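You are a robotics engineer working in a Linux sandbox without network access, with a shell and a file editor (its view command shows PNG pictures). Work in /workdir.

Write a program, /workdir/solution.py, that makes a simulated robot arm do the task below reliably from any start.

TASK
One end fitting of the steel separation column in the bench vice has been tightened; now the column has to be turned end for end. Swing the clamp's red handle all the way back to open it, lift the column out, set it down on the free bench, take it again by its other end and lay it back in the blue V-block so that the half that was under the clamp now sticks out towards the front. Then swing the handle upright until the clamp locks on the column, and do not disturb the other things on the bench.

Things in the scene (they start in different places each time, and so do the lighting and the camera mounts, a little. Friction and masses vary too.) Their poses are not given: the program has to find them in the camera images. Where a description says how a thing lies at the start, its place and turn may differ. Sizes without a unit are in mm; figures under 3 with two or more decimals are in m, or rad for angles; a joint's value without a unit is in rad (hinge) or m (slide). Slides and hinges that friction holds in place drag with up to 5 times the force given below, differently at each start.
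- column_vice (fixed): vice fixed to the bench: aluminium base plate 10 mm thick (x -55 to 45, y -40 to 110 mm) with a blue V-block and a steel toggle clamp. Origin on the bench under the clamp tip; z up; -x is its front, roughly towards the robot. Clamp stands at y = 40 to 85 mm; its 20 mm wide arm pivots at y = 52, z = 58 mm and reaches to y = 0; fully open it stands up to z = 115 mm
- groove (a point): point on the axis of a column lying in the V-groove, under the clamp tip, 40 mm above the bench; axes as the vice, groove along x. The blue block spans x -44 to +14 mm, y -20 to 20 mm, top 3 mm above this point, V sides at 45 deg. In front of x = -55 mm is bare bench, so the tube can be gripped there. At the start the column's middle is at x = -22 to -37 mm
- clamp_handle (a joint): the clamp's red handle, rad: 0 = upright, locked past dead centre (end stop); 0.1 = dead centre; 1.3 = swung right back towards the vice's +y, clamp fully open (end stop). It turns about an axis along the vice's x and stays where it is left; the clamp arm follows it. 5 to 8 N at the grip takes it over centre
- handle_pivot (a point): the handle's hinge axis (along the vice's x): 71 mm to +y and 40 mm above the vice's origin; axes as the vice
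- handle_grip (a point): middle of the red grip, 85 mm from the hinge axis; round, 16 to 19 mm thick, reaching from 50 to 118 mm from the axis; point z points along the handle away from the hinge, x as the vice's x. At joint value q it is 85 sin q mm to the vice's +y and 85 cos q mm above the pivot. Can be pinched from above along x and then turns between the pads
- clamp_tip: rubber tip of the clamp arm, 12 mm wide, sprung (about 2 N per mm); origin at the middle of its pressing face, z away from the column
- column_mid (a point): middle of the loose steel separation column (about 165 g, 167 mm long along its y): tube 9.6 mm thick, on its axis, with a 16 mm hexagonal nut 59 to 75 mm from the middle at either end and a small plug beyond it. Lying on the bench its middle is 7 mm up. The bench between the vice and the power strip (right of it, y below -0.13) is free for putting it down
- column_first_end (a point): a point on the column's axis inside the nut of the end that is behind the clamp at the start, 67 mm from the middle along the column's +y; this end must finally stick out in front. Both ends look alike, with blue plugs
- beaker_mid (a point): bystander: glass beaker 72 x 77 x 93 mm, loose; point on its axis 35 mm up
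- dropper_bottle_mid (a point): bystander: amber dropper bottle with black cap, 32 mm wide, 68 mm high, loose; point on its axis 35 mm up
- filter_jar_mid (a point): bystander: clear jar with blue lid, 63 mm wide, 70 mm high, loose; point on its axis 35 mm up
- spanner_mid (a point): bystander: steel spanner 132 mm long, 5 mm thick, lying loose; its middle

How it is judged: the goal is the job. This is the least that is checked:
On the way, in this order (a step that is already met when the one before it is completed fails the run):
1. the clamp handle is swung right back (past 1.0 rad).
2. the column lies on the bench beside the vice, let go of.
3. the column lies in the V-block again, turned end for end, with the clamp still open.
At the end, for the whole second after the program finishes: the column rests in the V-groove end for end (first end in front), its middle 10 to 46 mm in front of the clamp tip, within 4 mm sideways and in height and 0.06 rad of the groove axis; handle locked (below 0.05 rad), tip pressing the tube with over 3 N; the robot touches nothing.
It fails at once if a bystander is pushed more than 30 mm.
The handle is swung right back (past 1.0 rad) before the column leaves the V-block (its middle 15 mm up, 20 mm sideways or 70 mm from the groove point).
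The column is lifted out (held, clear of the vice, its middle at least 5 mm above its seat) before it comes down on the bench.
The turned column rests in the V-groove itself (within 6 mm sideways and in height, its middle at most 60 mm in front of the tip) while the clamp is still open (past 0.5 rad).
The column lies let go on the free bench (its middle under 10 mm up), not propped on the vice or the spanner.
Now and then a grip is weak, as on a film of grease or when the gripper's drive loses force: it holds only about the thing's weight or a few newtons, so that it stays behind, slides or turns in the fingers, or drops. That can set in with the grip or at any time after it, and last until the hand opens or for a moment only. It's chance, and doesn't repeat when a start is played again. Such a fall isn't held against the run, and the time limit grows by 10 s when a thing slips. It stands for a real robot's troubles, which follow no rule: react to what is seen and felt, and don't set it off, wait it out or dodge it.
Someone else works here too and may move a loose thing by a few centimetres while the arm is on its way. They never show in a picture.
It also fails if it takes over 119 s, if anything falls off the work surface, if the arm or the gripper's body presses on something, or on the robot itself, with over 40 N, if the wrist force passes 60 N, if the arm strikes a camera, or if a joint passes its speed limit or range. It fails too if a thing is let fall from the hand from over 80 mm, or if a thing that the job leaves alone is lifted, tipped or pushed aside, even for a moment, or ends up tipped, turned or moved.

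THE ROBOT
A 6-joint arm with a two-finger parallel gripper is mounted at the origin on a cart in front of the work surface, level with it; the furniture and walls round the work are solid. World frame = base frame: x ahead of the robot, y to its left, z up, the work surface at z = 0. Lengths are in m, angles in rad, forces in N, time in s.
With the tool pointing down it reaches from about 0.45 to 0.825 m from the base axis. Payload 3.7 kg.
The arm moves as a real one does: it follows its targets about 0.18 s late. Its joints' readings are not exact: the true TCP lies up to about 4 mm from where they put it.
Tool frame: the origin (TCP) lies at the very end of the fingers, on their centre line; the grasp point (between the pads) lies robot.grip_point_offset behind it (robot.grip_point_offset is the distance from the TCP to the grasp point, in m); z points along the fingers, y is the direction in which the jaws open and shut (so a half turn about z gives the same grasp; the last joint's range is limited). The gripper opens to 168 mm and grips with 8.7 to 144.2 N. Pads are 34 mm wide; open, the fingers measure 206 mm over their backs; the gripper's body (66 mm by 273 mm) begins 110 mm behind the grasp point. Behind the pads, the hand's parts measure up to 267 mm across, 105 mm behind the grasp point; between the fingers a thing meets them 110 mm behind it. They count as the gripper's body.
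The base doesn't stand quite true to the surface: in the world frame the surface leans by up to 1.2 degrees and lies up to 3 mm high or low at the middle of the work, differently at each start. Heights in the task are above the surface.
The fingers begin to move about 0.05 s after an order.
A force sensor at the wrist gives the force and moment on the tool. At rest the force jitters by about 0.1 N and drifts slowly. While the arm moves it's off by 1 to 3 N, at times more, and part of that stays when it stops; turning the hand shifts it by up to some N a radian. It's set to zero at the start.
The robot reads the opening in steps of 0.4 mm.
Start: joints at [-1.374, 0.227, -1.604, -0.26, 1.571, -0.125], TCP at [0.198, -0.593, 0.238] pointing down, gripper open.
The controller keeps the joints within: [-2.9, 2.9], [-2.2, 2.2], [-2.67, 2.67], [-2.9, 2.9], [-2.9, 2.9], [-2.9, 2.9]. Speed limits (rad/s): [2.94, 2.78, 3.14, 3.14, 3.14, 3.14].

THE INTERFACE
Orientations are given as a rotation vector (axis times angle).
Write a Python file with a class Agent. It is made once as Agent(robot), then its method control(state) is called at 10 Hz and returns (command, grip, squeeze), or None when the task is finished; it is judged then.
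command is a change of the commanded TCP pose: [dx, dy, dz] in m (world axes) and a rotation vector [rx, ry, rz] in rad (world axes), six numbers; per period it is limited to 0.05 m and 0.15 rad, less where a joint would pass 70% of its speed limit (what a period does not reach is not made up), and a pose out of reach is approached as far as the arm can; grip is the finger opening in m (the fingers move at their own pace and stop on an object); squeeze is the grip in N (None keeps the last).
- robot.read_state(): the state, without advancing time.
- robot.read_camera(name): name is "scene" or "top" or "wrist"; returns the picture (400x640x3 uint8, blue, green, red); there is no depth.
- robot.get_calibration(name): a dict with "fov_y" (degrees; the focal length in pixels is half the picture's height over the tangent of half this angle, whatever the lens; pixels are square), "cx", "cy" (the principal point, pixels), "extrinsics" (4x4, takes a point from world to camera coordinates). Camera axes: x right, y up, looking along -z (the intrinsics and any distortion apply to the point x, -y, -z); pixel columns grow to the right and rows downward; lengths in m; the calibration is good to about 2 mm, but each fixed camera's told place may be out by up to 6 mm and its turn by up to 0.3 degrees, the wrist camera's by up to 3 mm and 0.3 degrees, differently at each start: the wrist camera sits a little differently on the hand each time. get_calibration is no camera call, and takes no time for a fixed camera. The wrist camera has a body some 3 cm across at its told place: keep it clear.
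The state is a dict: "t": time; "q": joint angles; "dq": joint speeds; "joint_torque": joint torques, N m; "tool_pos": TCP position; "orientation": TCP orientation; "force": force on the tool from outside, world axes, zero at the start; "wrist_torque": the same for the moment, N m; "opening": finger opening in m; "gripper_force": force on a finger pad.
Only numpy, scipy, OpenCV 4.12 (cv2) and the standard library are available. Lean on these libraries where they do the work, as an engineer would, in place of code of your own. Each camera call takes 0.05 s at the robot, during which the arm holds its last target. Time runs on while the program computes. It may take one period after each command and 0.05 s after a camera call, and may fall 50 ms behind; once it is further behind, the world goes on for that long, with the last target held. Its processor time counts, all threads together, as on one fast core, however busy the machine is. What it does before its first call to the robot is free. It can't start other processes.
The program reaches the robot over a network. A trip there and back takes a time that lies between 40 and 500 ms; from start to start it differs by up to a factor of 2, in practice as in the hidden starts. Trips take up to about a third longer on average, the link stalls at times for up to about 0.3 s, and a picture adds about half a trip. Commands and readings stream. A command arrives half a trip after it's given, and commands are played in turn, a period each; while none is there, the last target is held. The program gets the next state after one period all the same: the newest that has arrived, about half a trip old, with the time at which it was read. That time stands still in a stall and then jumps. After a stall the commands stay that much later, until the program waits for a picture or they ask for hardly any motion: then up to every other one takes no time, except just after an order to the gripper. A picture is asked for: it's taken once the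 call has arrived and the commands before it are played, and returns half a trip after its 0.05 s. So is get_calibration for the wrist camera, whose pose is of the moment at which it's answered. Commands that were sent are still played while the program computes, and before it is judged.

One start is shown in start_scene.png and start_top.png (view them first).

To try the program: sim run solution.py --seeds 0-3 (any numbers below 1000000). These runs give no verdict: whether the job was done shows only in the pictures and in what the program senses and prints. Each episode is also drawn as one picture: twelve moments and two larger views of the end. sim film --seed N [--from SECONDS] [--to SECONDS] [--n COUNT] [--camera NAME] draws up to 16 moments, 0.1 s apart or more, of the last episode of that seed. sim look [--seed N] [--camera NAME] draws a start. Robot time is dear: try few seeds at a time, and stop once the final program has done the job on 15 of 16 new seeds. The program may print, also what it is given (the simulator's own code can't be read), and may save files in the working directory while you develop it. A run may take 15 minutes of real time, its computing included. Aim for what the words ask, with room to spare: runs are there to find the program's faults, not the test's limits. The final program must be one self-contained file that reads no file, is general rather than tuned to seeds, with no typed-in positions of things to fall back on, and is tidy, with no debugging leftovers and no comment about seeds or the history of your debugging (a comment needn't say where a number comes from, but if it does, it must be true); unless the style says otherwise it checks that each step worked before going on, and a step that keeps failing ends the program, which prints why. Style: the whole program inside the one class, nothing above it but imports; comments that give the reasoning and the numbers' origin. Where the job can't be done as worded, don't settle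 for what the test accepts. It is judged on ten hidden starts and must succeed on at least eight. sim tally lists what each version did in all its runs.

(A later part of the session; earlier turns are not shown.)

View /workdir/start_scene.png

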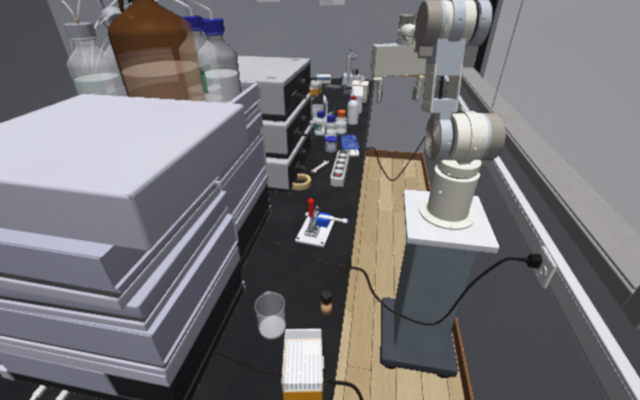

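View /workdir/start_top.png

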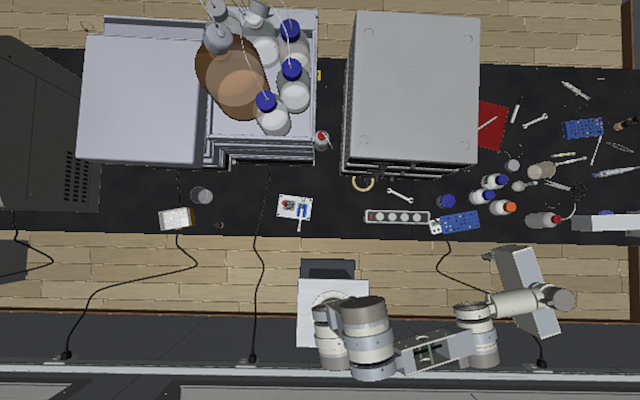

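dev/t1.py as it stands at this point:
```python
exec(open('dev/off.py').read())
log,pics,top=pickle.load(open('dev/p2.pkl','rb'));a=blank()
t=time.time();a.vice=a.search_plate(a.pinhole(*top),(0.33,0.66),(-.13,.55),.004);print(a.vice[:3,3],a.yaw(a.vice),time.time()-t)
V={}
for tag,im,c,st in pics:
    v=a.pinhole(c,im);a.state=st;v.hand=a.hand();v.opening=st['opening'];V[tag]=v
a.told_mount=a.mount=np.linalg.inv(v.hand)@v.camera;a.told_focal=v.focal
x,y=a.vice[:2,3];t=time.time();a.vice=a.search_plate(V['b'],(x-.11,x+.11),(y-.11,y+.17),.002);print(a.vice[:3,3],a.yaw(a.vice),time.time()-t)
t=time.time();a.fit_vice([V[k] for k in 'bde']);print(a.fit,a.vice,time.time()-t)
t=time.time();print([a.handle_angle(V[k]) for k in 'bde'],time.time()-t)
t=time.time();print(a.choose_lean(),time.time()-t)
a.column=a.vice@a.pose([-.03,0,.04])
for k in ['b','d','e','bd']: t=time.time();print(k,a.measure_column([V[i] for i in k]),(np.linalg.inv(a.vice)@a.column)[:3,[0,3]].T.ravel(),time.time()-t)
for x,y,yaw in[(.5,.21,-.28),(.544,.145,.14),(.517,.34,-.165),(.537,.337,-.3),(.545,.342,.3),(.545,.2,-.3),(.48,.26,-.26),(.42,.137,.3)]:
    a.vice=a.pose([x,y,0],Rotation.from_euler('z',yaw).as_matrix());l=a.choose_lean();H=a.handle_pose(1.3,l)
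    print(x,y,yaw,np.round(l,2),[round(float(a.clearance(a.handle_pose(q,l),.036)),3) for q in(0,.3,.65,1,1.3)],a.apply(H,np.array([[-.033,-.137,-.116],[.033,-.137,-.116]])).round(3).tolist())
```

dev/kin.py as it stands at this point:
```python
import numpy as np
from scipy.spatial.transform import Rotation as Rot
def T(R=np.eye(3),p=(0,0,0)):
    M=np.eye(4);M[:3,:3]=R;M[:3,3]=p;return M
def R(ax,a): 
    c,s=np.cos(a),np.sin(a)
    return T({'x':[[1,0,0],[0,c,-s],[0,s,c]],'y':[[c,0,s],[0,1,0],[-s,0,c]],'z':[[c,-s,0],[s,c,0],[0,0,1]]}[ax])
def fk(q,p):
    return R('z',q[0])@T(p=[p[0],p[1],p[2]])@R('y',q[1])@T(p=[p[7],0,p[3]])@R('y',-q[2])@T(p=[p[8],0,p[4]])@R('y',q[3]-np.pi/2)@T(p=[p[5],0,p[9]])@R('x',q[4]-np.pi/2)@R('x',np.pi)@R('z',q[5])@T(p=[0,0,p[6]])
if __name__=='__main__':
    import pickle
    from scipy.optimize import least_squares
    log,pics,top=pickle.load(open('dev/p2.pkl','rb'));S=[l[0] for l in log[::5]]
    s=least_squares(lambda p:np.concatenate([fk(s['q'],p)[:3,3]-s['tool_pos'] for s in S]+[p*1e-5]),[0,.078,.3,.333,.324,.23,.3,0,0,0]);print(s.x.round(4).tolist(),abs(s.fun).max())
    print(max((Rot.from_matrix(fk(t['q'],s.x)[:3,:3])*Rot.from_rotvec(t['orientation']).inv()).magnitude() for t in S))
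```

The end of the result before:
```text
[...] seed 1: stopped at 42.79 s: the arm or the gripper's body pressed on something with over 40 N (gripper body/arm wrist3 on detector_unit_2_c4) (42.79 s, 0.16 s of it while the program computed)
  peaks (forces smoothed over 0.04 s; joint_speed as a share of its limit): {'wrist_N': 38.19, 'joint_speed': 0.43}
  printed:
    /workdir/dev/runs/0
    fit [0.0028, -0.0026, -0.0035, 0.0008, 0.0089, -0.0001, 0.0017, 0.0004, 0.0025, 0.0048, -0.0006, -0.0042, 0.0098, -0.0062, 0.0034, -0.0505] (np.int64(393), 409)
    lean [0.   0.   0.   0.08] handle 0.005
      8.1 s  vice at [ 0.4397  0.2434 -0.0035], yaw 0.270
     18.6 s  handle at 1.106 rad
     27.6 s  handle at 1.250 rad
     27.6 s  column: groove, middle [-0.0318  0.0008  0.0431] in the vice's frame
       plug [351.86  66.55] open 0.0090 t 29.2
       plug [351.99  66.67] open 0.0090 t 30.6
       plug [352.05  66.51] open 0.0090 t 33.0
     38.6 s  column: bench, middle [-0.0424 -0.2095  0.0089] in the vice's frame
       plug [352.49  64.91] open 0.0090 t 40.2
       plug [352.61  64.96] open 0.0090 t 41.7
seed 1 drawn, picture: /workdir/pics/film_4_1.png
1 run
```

```bash
cd /workdir; cat > dev/lg.py <<'E'
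exec(open('dev/off.py').read())
L=loadall('dev/runs/%s/log.pkl'%sys.argv[1]);t0,t1=map(float,sys.argv[2:4]);k=int(sys.argv[4]) if len(sys.argv)>4 else 1
V=loadall('dev/runs/%s/views.pkl'%sys.argv[1]);vice=V[-1][2];a=blank();a.mount=np.linalg.inv(V[-1][1].hand)@V[-1][1].camera
for l in L[::k]:
    s=l['st']
    if t0<=s['t']<=t1:
        a.state=s;H=a.hand();Vi=np.linalg.inv(vice);g=a.apply(Vi@H,np.array([0,0,-.0115]))-a.PIVOT
        print('%.2f'%s['t'],'cmd',(a.apply(Vi,l['cmd'][:3,3])*1000).round(1),'tcp',(a.apply(Vi,s['tool_pos'])*1000).round(1),'q%.3f'%np.arctan2(g[1],g[2]),'F',(vice[:3,:3].T@s['force']).round(1),'o%.1f gf%.1f'%(s['opening']*1e3,s['gripper_force']),'g%.0f'%(l['grip']*1e3),'cl%.0f'%(1e3*a.clearance(H,s['opening'])),l['w'].split('/',1)[-1][-28:])
E
python3 dev/lg.py 0 10 16.5; python3 dev/lg.py 0 21.5 25.5 2;python3 dev/lg.py 0 33 35.5; python3 dev/lg.py 0 42 43
```

View /workdir/pics/film_4_1.png

```text
10.09 cmd [ -0.   71.4 113.5] tcp [  0.5  70.8 166.1] q-0.002 F [0.6 3.2 1.3] o35.9 gf0.0 g36 cl93 swing_handle/wait
10.18 cmd [ -0.   71.4 113.5] tcp [  1.2  71.1 151.7] q0.000 F [-0.4  4.   1.8] o35.9 gf0.0 g36 cl92 swing_handle/wait
10.28 cmd [ -0.   71.4 113.5] tcp [  0.7  71.  135.5] q-0.001 F [ 0.   1.9 -0.4] o35.9 gf0.0 g0 cl92 swing_handle/wait
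10.38 cmd [ -0.   71.4 113.5] tcp [ -0.   70.8 123.3] q-0.002 F [-0.7  2.9 -1.2] o35.9 gf0.0 g0 cl92 swing_handle/wait
10.48 cmd [ -0.   71.4 113.5] tcp [ -0.2  70.7 117.2] q-0.003 F [-0.2  3.  -0.7] o35.9 gf0.0 g0 cl92 swing_handle/wait
10.57 cmd [ -0.   71.4 113.5] tcp [  0.2  70.8 115.9] q-0.002 F [-0.9  3.4 -0.9] o35.9 gf0.0 g0 cl92 swing_handle/wait
10.63 cmd [  0.   72.2 113.5] tcp [  0.6  70.9 116.1] q-0.001 F [-0.6  3.2 -0.3] o34.8 gf0.0 g0 cl92 swing_handle
10.74 cmd [  0.   73.4 113.5] tcp [  0.8  71.  116.1] q-0.000 F [-0.6  3.1  0.1] o21.7 gf0.0 g0 cl92 swing_handle
10.88 cmd [ -0.   75.1 113.4] tcp [  1.3  71.  116.1] q-0.000 F [ 9.5  2.5 -1.6] o16.1 gf14.0 g0 cl91 swing_handle
10.98 cmd [  0.   77.4 113.3] tcp [  1.3  71.  116.1] q-0.000 F [ 8.8  2.2 -1.1] o16.1 gf14.0 g0 cl91 swing_handle
11.08 cmd [  0.   80.7 112.9] tcp [  1.3  71.  116.1] q-0.000 F [ 8.7  2.2 -0.7] o16.1 gf14.0 g0 cl91 swing_handle
11.18 cmd [  0.   84.9 112.4] tcp [  1.3  71.  116. ] q-0.000 F [ 8.  -0.   3.2] o16.1 gf14.0 g0 cl91 swing_handle
11.29 cmd [  0.   89.1 111.6] tcp [  1.4  71.2 116. ] q0.003 F [ 3.5 -3.9  6.3] o16.1 gf14.0 g0 cl91 swing_handle
11.37 cmd [  0.   93.2 110.6] tcp [  1.5  72.1 116. ] q0.013 F [ 2.8 -4.2  7.4] o16.1 gf14.0 g0 cl90 swing_handle
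11.47 cmd [  0.   97.3 109.3] tcp [  1.5  74.2 115.9] q0.037 F [ 1.7 -4.8  7.7] o16.1 gf14.0 g0 cl88 swing_handle
11.57 cmd [  0.  101.3 107.9] tcp [  1.5  77.  115.7] q0.069 F [ 1.6 -3.6  8.5] o16.1 gf13.9 g0 cl85 swing_handle
11.68 cmd [  0.  105.2 106.3] tcp [  1.5  80.8 115.3] q0.112 F [ 0.6 -2.5  8.9] o16.1 gf14.0 g0 cl81 swing_handle
11.78 cmd [  0.  109.  104.5] tcp [  1.5  85.5 114.6] q0.168 F [ 2.8 -0.1  7.8] o16.1 gf14.0 g0 cl77 swing_handle
11.87 cmd [  0.  112.8 102.5] tcp [  1.5  89.2 113.9] q0.211 F [2.6 0.6 8.2] o16.1 gf14.1 g0 cl73 swing_handle
11.99 cmd [  0.  116.4 100.3] tcp [  1.5  94.6 112.5] q0.274 F [3.5 0.5 7.8] o16.1 gf14.1 g0 cl74 swing_handle
12.07 cmd [  0. 120.  98.] tcp [  1.5  97.7 111.5] q0.311 F [3.4 1.3 8. ] o16.1 gf14.2 g0 cl75 swing_handle
12.18 cmd [  0.  123.4  95.4] tcp [  1.5 102.4 109.8] q0.368 F [2.1 1.5 9.8] o16.1 gf14.3 g0 cl76 swing_handle
12.26 cmd [  0.  126.7  92.7] tcp [  1.5 105.3 108.6] q0.405 F [ 1.6  1.2 10.6] o16.1 gf14.5 g0 cl77 swing_handle
12.38 cmd [  0.  129.8  89.9] tcp [  1.5 109.7 106.4] q0.461 F [ 0.7  0.6 10.8] o16.5 gf14.7 g0 cl78 swing_handle
12.47 cmd [  0.  132.8  86.9] tcp [  1.5 113.5 104.3] q0.510 F [ 0.6  1.3 11.4] o16.5 gf14.9 g0 cl79 swing_handle
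12.59 cmd [  0.  135.6  83.7] tcp [  1.5 117.7 101.7] q0.568 F [ 1.1  2.4 11.8] o16.5 gf15.1 g0 cl80 swing_handle
12.68 cmd [  0.  138.3  80.4] tcp [  1.5 121.   99.5] q0.614 F [-0.2  2.  12.9] o16.5 gf15.2 g0 cl81 swing_handle
12.73 cmd [  0.  140.8  77. ] tcp [  1.5 122.8  98.2] q0.639 F [-0.6  1.8 13.5] o16.5 gf15.2 g0 cl82 swing_handle
12.88 cmd [ -0.  143.2  73.4] tcp [  1.5 127.7  94.4] q0.710 F [-0.4  3.1 13.2] o16.5 gf15.4 g0 cl83 swing_handle
12.97 cmd [  0.  145.3  69.7] tcp [  1.5 130.8  91.8] q0.757 F [ 0.3  4.4 13.2] o16.5 gf14.6 g0 cl84 swing_handle
13.08 cmd [  0.  147.1  66.3] tcp [  1.5 134.6  88.3] q0.816 F [ 0.2  6.4 13. ] o16.5 gf14.8 g0 cl85 swing_handle
13.17 cmd [  0.  148.4  63.6] tcp [  1.5 137.2  85.7] q0.858 F [ 0.4  6.9 13.9] o16.5 gf14.9 g0 cl86 swing_handle
13.28 cmd [  0.  149.4  61.3] tcp [  1.6 140.7  82. ] q0.916 F [ 1.6  8.7 13.5] o16.1 gf15.0 g0 cl87 swing_handle
13.38 cmd [  0.  150.1  59.5] tcp [  1.6 143.3  78.9] q0.961 F [ 1.3  9.8 13.7] o16.1 gf15.1 g0 cl86 swing_handle
13.48 cmd [ -0.  150.7  58. ] tcp [  1.6 146.2  75.2] q1.015 F [ 1.  11.1 13.7] o16.1 gf15.2 g0 cl83 swing_handle
13.59 cmd [  0.  151.1  56.8] tcp [  1.5 148.7  71.6] q1.064 F [ 1.8 12.4 13.3] o16.1 gf15.3 g0 cl81 swing_handle
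13.69 cmd [  0.  151.5  55.9] tcp [  1.5 150.6  68.8] q1.102 F [ 2.8 14.3 13.3] o16.1 gf15.4 g0 cl79 swing_handle
13.78 cmd [  0.  151.7  55.1] tcp [  1.5 152.   66.6] q1.130 F [ 2.8 15.1 13.3] o16.1 gf15.5 g0 cl78 swing_handle
13.83 cmd [  0.  151.9  54.5] tcp [  1.5 152.6  65.6] q1.143 F [ 3.4 15.7 13. ] o16.1 gf15.6 g0 cl77 swing_handle
13.98 cmd [  0.  152.1  54. ] tcp [  1.5 154.   63.1] q1.175 F [ 3.1 17.2 13.6] o16.1 gf15.5 g0 cl76 swing_handle
14.08 cmd [  0.  152.2  53.7] tcp [  1.5 154.7  61.8] q1.191 F [ 3.4 17.5 13.4] o16.1 gf15.5 g0 cl75 swing_handle
14.18 cmd [  0.  152.2  53.7] tcp [  1.5 155.2  60.8] q1.204 F [ 3.9 17.6 13.5] o15.7 gf15.6 g0 cl75 swing_handle/wait
14.27 cmd [  0.  152.2  53.7] tcp [  1.5 155.6  60.1] q1.212 F [ 3.2 18.2 12.9] o15.7 gf15.6 g0 cl74 swing_handle/wait
14.39 cmd [  0.  152.2  53.7] tcp [  1.5 156.   59.3] q1.223 F [ 2.8 18.6 12.6] o15.7 gf15.6 g0 cl74 swing_handle/wait
14.46 cmd [  0.  152.2  53.7] tcp [  1.5 156.2  59. ] q1.227 F [ 2.8 19.2 12. ] o15.7 gf15.6 g36 cl74 swing_handle/wait
14.58 cmd [  0.  152.2  53.7] tcp [  1.5 156.4  58.5] q1.233 F [ 3.1 19.5 12. ] o15.7 gf15.5 g36 cl74 swing_handle/wait
14.68 cmd [  0.  152.2  53.7] tcp [  1.5 156.5  58.3] q1.235 F [ 3.3 19.3 12.1] o15.7 gf15.5 g36 cl74 swing_handle/wait
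14.76 cmd [  0.  152.2  57. ] tcp [  1.5 156.5  58.3] q1.235 F [ 3.3 19.4 12. ] o15.7 gf15.5 g36 cl74 swing_handle/travel
14.89 cmd [ -0.  152.2  66.9] tcp [  1.  153.5  56.8] q1.241 F [-0.9  2.3 -0.1] o23.2 gf0.0 g36 cl76 swing_handle/travel
14.99 cmd [ -0.  152.2  83.3] tcp [  0.1 152.8  55.5] q1.252 F [-1.   3.1  0.1] o34.0 gf0.0 g36 cl76 swing_handle/travel
15.04 cmd [ -0.  152.2 103.1] tcp [  0.1 152.6  55.2] q1.255 F [-1.   2.9 -0. ] o35.2 gf0.0 g36 cl77 swing_handle/travel
15.18 cmd [ -0.1 152.2 119.6] tcp [ -0.4 151.9  54.6] q1.258 F [-0.9  3.  -0.5] o35.9 gf0.0 g36 cl77 swing_handle/travel
15.29 cmd [ -0.1 152.2 129.4] tcp [ -2.1 151.   55.7] q1.243 F [-1.7  3.5 -2.4] o35.9 gf0.0 g36 cl78 swing_handle/travel
15.38 cmd [ -0.2 152.2 132.7] tcp [ -2.2 151.   61.7] q1.177 F [-0.3  1.8 -2.3] o35.9 gf0.0 g36 cl78 swing_handle/travel
15.48 cmd [ -1.1 150.8 133.4] tcp [ -1.4 151.2  76.1] q1.036 F [-1.2  2.6 -0.7] o35.9 gf0.0 g60 cl78 travel
15.53 cmd [ -4.  146.3 135.5] tcp [ -1.1 151.4  84.6] q0.961 F [-1.2  3.9 -0.9] o35.9 gf0.0 g60 cl78 travel
15.68 cmd [ -8.8 139.  138.9] tcp [  0.4 152.  110.6] q0.779 F [-1.4  4.1  0.4] o35.9 gf0.0 g60 cl77 travel
15.78 cmd [-14.6 130.1 143.1] tcp [  1.1 152.3 125.5] q0.698 F [-0.7  3.2  0.4] o35.9 gf0.0 g60 cl77 travel
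15.88 cmd [-20.3 121.3 147.2] tcp [  0.7 152.1 132. ] q0.665 F [-1.   3.5  1.4] o41.1 gf0.0 g60 cl78 travel
15.99 cmd [-26.1 112.5 151.4] tcp [ -1.  150.5 133.4] q0.649 F [-0.8  3.3 -0.2] o55.7 gf0.0 g60 cl82 travel
16.07 cmd [-31.8 103.6 155.5] tcp [ -3.1 147.7 134.2] q0.628 F [-1.2  3.1 -1.5] o59.1 gf0.0 g60 cl87 travel
16.18 cmd [-37.6  94.8 159.7] tcp [ -7.1 141.9 136.5] q0.581 F [-1.3  5.5 -0. ] o59.8 gf0.0 g60 cl84 travel
16.28 cmd [-43.3  85.9 163.8] tcp [-12.2 133.6 140.9] q0.509 F [-0.2  4.  -0.7] o59.8 gf0.0 g60 cl82 travel
16.38 cmd [-49.1  77.1 168. ] tcp [-17.  125.9 145.1] q0.440 F [-0.2  3.3  0.4] o59.8 gf0.0 g60 cl94 travel
16.44 cmd [-54.8  68.3 172.1] tcp [-20.7 120.1 148. ] q0.389 F [-0.3  4.   0.3] o59.8 gf0.0 g60 cl108 travel
21.55 cmd [  0.  147.   66.6] tcp [  0.6 145.5 109.9] q0.741 F [-1.2  4.3  1. ] o35.9 gf0.0 g36 cl86 swing_handle/wait
21.77 cmd [  0.  147.   66.6] tcp [ -0.7 145.4  75.7] q1.006 F [-0.2  2.8 -1.4] o35.9 gf0.0 g0 cl83 swing_handle/wait
21.98 cmd [  0.  147.   66.6] tcp [  0.  146.   68.3] q1.083 F [-1.5  2.9 -0.6] o35.9 gf0.0 g0 cl83 swing_handle/wait
22.17 cmd [  0.  147.9  64.8] tcp [  0.7 146.6  68.9] q1.080 F [ 7.4  4.7 -3.9] o18.0 gf5.8 g0 cl82 swing_handle
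22.38 cmd [  0.  149.5  61.1] tcp [  1.3 146.5  69.2] q1.076 F [ 5.1  2.3 -0.5] o16.8 gf15.8 g0 cl82 swing_handle
22.56 cmd [  0.  150.7  57.9] tcp [  1.3 146.6  68.9] q1.080 F [1.4 2.  4.2] o16.8 gf15.8 g0 cl82 swing_handle
22.78 cmd [  0.  151.5  55.8] tcp [  1.3 148.   66.2] q1.115 F [2.8 3.2 7.1] o16.8 gf16.0 g0 cl81 swing_handle
22.98 cmd [  0.  151.9  54.5] tcp [  1.3 149.6  62.6] q1.162 F [3.8 4.  7.1] o16.8 gf15.9 g0 cl79 swing_handle
23.15 cmd [  0.  152.2  53.7] tcp [  1.3 150.6  60.1] q1.193 F [3.5 4.2 6.4] o16.8 gf15.9 g0 cl78 swing_handle
23.38 cmd [  0.  152.2  53.7] tcp [  1.3 151.5  57.9] q1.220 F [2.6 3.8 6.3] o16.8 gf15.9 g0 cl77 swing_handle/wait
23.55 cmd [  0.  152.2  53.7] tcp [  1.3 151.9  56.8] q1.234 F [2.5 4.1 6.2] o16.8 gf16.0 g36 cl77 swing_handle/wait
23.76 cmd [  0.  152.2  53.7] tcp [  1.3 152.1  56.2] q1.242 F [2.5 4.1 5.9] o16.8 gf16.0 g36 cl77 swing_handle/wait
23.96 cmd [ -0.  152.2  66.9] tcp [  0.9 152.1  55.8] q1.246 F [-0.1  3.4  0.6] o20.2 gf0.0 g36 cl77 swing_handle/travel
24.18 cmd [ -0.  152.2 103.1] tcp [ -0.2 151.9  54.6] q1.259 F [-1.1  3.1  0.4] o35.5 gf0.0 g36 cl77 swing_handle/travel
24.38 cmd [ -0.1 152.2 129.4] tcp [ -2.2 151.1  54.9] q1.253 F [-1.   3.2 -1.7] o35.9 gf0.0 g36 cl78 swing_handle/travel
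24.55 cmd [ -1.1 150.8 133.4] tcp [ -1.9 151.3  71.7] q1.077 F [-0.7  2.8 -1.9] o35.9 gf0.0 g60 cl78 travel
24.76 cmd [ -8.8 139.  138.9] tcp [  0.1 152.2 109. ] q0.790 F [ 1.1  3.8 -0.6] o35.9 gf0.0 g60 cl77 travel
24.97 cmd [-20.3 121.3 147.2] tcp [  0.5 152.5 131.5] q0.669 F [-0.6  3.   0.5] o40.4 gf0.0 g60 cl77 travel
25.17 cmd [-31.8 103.6 155.5] tcp [ -3.4 148.2 134.1] q0.631 F [0.2 3.7 0.4] o59.1 gf0.0 g60 cl87 travel
25.35 cmd [-43.3  85.9 163.8] tcp [-11.3 136.3 139.7] q0.531 F [-0.5  3.8 -0.6] o59.8 gf0.0 g60 cl83 travel
33.12 cmd [ -58.7 -179.8   15.9] tcp [ -58.7 -180.3   20. ] q-1.605 F [ 0.3  0.7 -2. ] o9.0 gf30.0 g0 cl69 lay_on_bench/set_down/travel
33.23 cmd [ -58.6 -179.8   12. ] tcp [ -58.7 -180.3   20. ] q-1.605 F [ 0.3  0.6 -1.7] o9.0 gf30.0 g0 cl69 lay_on_bench/set_down/travel
33.33 cmd [ -58.6 -179.8    8.1] tcp [ -58.7 -180.3   19.9] q-1.605 F [ 0.4  0.6 -1.8] o9.3 gf12.0 g0 cl69 lay_on_bench/set_down/travel
33.43 cmd [ -58.6 -179.8    5.8] tcp [ -58.5 -180.4   19.8] q-1.605 F [ 0.2  0.8 -1.7] o9.3 gf12.0 g0 cl69 lay_on_bench/set_down/travel
33.52 cmd [ -58.6 -179.8    5. ] tcp [ -58.1 -180.5   19.2] q-1.608 F [ 0.1  1.2 -1.5] o9.3 gf12.0 g0 cl69 lay_on_bench/set_down/travel
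33.59 cmd [ -58.6 -179.8    5. ] tcp [ -58.1 -180.5   18.1] q-1.612 F [-0.   1.1 -1.9] o9.3 gf12.0 g0 cl69 lay_on_bench/set_down
33.68 cmd [ -58.6 -179.8    4.8] tcp [ -57.6 -180.7   16.2] q-1.620 F [ 1.2  0.8 -1.1] o9.3 gf12.0 g0 cl68 lay_on_bench/set_down
33.83 cmd [ -58.6 -179.8    4.7] tcp [ -58.3 -180.5   10.7] q-1.641 F [ 1.4  0.6 -2. ] o9.3 gf12.0 g0 cl69 lay_on_bench/set_down
33.93 cmd [ -58.6 -179.8    4.5] tcp [ -59.2 -180.1    7. ] q-1.656 F [ 0.2  0.3 -2.1] o9.3 gf12.0 g0 cl69 lay_on_bench/set_down
34.02 cmd [ -58.6 -179.8    4.4] tcp [ -59.1 -180.1    5.9] q-1.660 F [-5.6  3.4  8.8] o9.3 gf12.0 g0 cl69 lay_on_bench/set_down
34.12 cmd [ -58.6 -179.8    4.7] tcp [ -58.6 -180.3    6.1] q-1.660 F [ 0.6  0.4 -1.3] o9.3 gf12.0 g0 cl69 lay_on_bench/set_down
34.23 cmd [ -58.6 -179.8    4.7] tcp [ -58.4 -180.4    6.2] q-1.659 F [ 0.4  0.6 -1.3] o9.3 gf12.0 g28 cl69 lay_on_bench/release/wait
34.33 cmd [ -58.6 -179.8    4.7] tcp [ -58.3 -180.4    6. ] q-1.660 F [-0.8  1.   1.6] o9.3 gf12.0 g28 cl69 lay_on_bench/release/wait
34.41 cmd [ -58.6 -179.8    4.7] tcp [ -58.2 -180.4    5.9] q-1.660 F [-4.3  3.   8.3] o9.3 gf12.0 g28 cl69 lay_on_bench/release/wait
34.48 cmd [ -58.6 -179.8    7.2] tcp [ -58.2 -180.4    5.9] q-1.660 F [-6.1  3.9 12.2] o9.3 gf12.0 g28 cl69 lay_on_bench/release/travel
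34.63 cmd [ -58.7 -179.8   14.7] tcp [ -58.2 -180.5    5.9] q-1.661 F [0.3 0.4 0.6] o16.8 gf0.0 g28 cl69 lay_on_bench/release/travel
34.73 cmd [ -58.7 -179.8   24.7] tcp [ -58.2 -180.5    5.9] q-1.661 F [0.8 0.2 0.5] o26.2 gf0.0 g28 cl69 lay_on_bench/release/travel
34.83 cmd [ -58.8 -179.8   32.2] tcp [ -58.4 -180.4    5.7] q-1.661 F [0.7 0.2 0.3] o27.7 gf0.0 g28 cl69 lay_on_bench/release/travel
34.92 cmd [ -58.8 -179.8   34.7] tcp [ -58.9 -180.2    5.5] q-1.662 F [ 0.9  0.1 -0.4] o28.0 gf0.0 g28 cl69 lay_on_bench/release/travel
35.02 cmd [ -58.6 -180.2   34.7] tcp [ -60.  -179.9    6.4] q-1.659 F [ 0.2 -0.2 -0.7] o28.0 gf0.0 g60 cl69 lay_on_bench/release/travel
35.11 cmd [ -57.9 -181.5   34.7] tcp [ -60.7 -179.6   10.5] q-1.643 F [ 0.7  0.5 -0.7] o28.0 gf0.0 g60 cl70 lay_on_bench/release/travel
35.22 cmd [ -56.8 -183.5   34.7] tcp [ -60.1 -179.9   19.5] q-1.607 F [ 0.  -0.2 -0.2] o28.0 gf0.0 g60 cl70 lay_on_bench/release/travel
35.32 cmd [ -55.4 -186.    34.7] tcp [ -58.7 -180.4   28.8] q-1.570 F [ 1.9 -0.4  0.4] o28.0 gf0.0 g60 cl69 lay_on_bench/release/travel
35.42 cmd [ -54.1 -188.5   34.7] tcp [ -57.7 -180.7   34.7] q-1.546 F [1.6 1.3 1.5] o32.2 gf0.0 g60 cl69 lay_on_bench/release/travel
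42.07 cmd [ -26.3 -239.4   20.8] tcp [ -26.4 -239.9   21.7] q-1.593 F [-2.   2.6 -1.9] o9.0 gf30.0 g0 cl53 lay_in_block/carry
42.18 cmd [ -26.3 -239.4   20.8] tcp [ -26.4 -239.9   21.7] q-1.593 F [-1.7  2.6 -1.8] o9.0 gf30.0 g0 cl50 lay_in_block/carry
42.28 cmd [ -26.3 -239.4   20.8] tcp [ -26.4 -239.9   21.7] q-1.593 F [-0.6  2.1 -0.9] o9.0 gf30.0 g0 cl44 lay_in_block/carry
42.37 cmd [ -26.3 -239.4   20.8] tcp [ -26.4 -239.9   21.7] q-1.593 F [-1.2  2.7 -1.9] o9.0 gf30.0 g0 cl40 lay_in_block/carry
42.48 cmd [ -26.3 -239.4   20.8] tcp [ -26.4 -239.9   21.7] q-1.593 F [-0.4  1.6 -2.7] o9.0 gf30.0 g0 cl36 lay_in_block/carry
42.56 cmd [ -26.3 -239.4   20.8] tcp [ -26.4 -239.9   21.7] q-1.593 F [-1.2  4.4 -2.1] o9.0 gf30.0 g0 cl24 lay_in_block/carry
```

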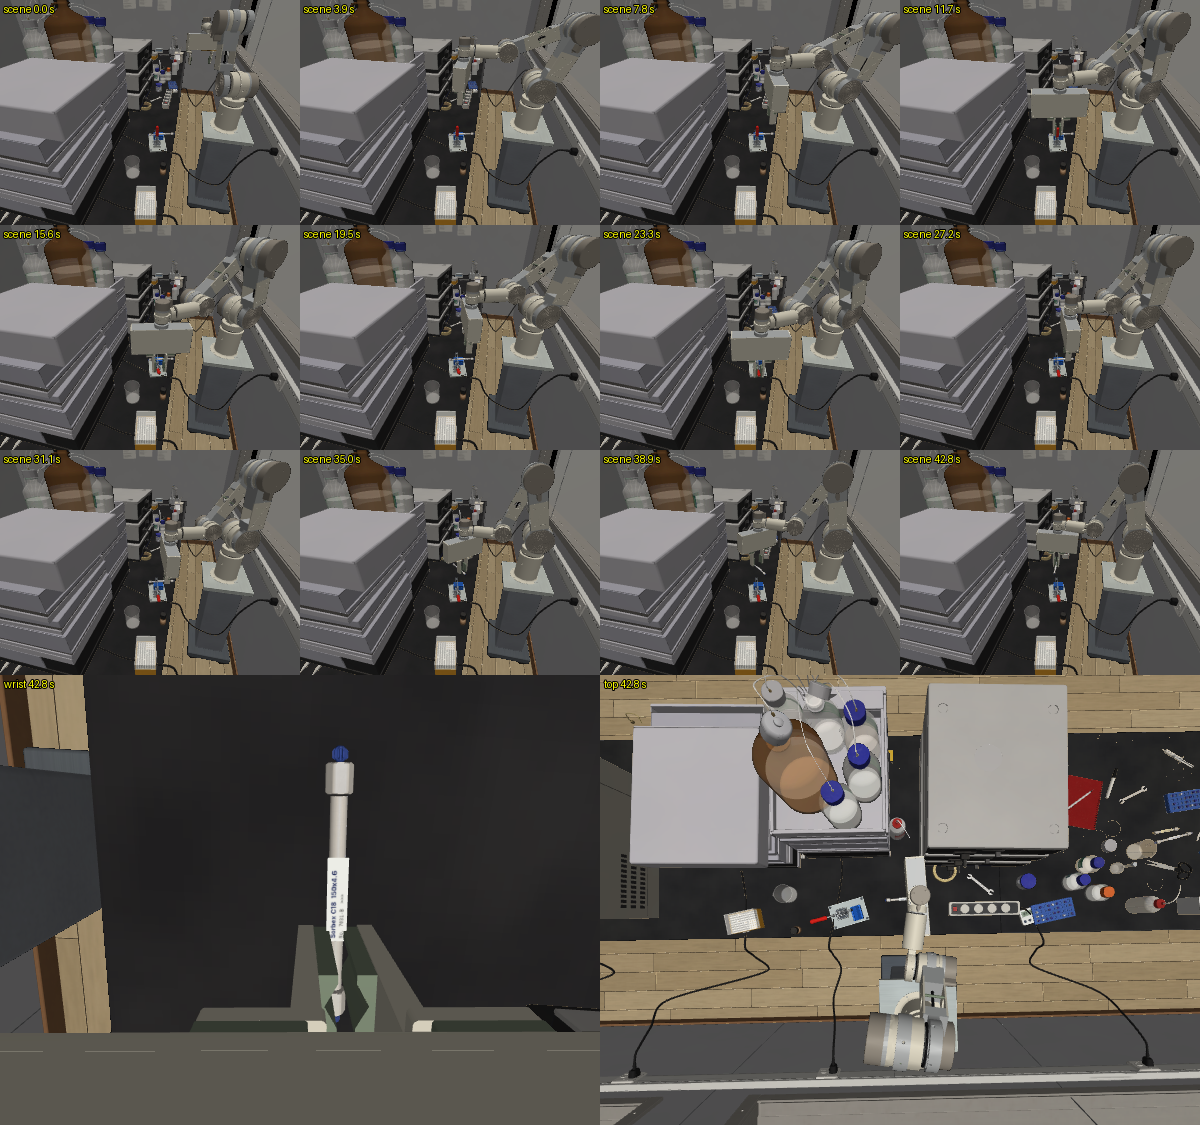

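```bash
cd /workdir; cat > dev/t2.py <<'E'
exec(open('dev/off.py').read())
L=loadall('dev/runs/0/log.pkl');a=blank()
still=0
for p,l in zip(L,L[1:]):
    still=still+1 if np.allclose(p['cmd'],l['cmd']) else 0
    if l['st']['t']-p['st']['t']>.4:
        a.state=l['st'];print('%.2f'%l['st']['t'],l['w'][-30:])
V=loadall('dev/runs/0/views.pkl')
for t,v,vice,col,q in V:
    l=[l for l in L if l['st']['t']<t-.2][-1]
    print('%.1f'%t,((v.hand[:3,3]-l['cmd'][:3,3])*1e3).round(2),Rotation.from_matrix(v.hand[:3,:3]@l['cmd'][:3,:3].T).as_rotvec().round(4),((np.linalg.inv(V[-1][2])@v.hand)[:3,3]*1e3).round(1))
log,pics,top=pickle.load(open('dev/p2.pkl','rb'))
for (st,p,g) in log:
    if 14.2<st['t']<16 or 22<st['t']<23.6: print('%.2f'%st['t'],p,((st['tool_pos']-p)*1e3).round(2))
I=[v.image for t,v,*_ in V];I+=[I[0]*0]*(-len(I)%3)
cv2.imwrite('dev/o.png',cv2.resize(np.vstack([np.hstack([x[:320] for x in I[i:i+3]]) for i in range(0,len(I),3)]),None,fx=.8,fy=.8,interpolation=cv2.INTER_AREA))
E
python3 dev/t2.py
```

View /workdir/dev/o.png

```text
0.68 survey/travel
4.08 survey/travel
6.33 survey/travel
8.28 open_clamp/swing_handle/travel
18.68 open_clamp/travel
27.72 turn_column/pick/travel
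29.27 turn_column/pick/travel
30.68 turn_column/lay_on_bench/carry
33.12 n/lay_on_bench/set_down/travel
38.67 turn_column/pick/travel
40.33 turn_column/pick/travel
41.78 turn_column/lay_in_block/carry
3.9 [ 1.58 -3.79  2.7 ] [ 0.0001 -0.0025 -0.0072] [ -38.8 -136.   194.5]
6.2 [ 0.54 -0.16 -1.32] [ 0.0009 -0.0039  0.0005] [-68.    2.4  69.8]
8.1 [-0.8  -1.45  0.43] [-0.0002 -0.0011 -0.0219] [-74.6  46.9 186.2]
18.6 [ 0.55 -0.47 -1.54] [ 0.0006 -0.0033 -0.0004] [-64.6  -0.6  66.6]
27.6 [ 0.86 -0.21  3.45] [ 0.0012 -0.0039 -0.0002] [-64.4  -0.3  67. ]
29.2 [ 0.35 -0.1   0.41] [ 0.0013 -0.0027  0.0003] [-65.5   0.6  39.4]
30.6 [-1.04  2.57  0.56] [-0.0002 -0.0012 -0.    ] [-66.3   0.3  55.6]
33.0 [ 0.13 -0.57  1.87] [-0.0013 -0.0014  0.0002] [ -58.7 -180.4   20.1]
38.6 [-0.03 -0.53  2.05] [0.0011 0.0015 0.0002] [ -26.4 -239.9   35.5]
40.2 [ 0.57 -0.59  0.58] [ 0.0013 -0.0003 -0.    ] [ -25.8 -240.1    5.4]
41.7 [-0.06 -0.5   0.68] [0.0018 0.0016 0.0222] [ -26.5 -239.9   21.5]
14.22 [0.4507 0.333  0.1059] [ 9.85 35.98 73.74]
14.32 [0.45 0.33 0.1 ] [ 9.92 35.66 72.7 ]
14.39 [0.45 0.33 0.1 ] [ 8.6  30.68 62.59]
14.52 [0.45 0.33 0.1 ] [ 5.86 19.77 40.82]
14.62 [0.45 0.33 0.1 ] [ 3.25 10.68 22.9 ]
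14.72 [0.45 0.33 0.1 ] [0.84 3.58 9.1 ]
14.81 [0.45 0.33 0.1 ] [-0.19  0.33  2.74]
14.88 [0.45 0.33 0.1 ] [ 0.08 -0.15  1.67]
15.01 [0.45   0.33   0.1083] [ 0.56  0.07 -6.46]
15.69 [0.45   0.33   0.1282] [  0.1   -0.41 -27.14]
15.78 [0.45   0.33   0.1518] [  0.08  -0.43 -50.88]
15.89 [0.45   0.33   0.1717] [ -0.4   -0.71 -70.86]
15.97 [0.45 0.33 0.18] [ -1.85  -1.5  -77.21]
22.07 [0.48  0.05  0.008] [-13.1   -0.34  82.92]
22.17 [0.48  0.05  0.008] [-9.79 -0.36 61.01]
22.28 [0.48  0.05  0.008] [-6.46 -0.3  35.17]
22.34 [0.48  0.05  0.008] [-5.33 -0.26 24.03]
22.47 [0.48  0.05  0.008] [-5.1  -0.12  5.91]
22.58 [0.48  0.05  0.008] [-4.   -0.12 -0.3 ]
22.68 [0.48  0.05  0.008] [-1.33 -0.26  0.86]
22.78 [0.48   0.05   0.0079] [ 0.4  -0.41  2.19]
23.48 [0.48   0.05   0.0078] [ 0.12 -0.44  1.18]
23.58 [0.48   0.05   0.0077] [ 0.11 -0.44  1.25]
```

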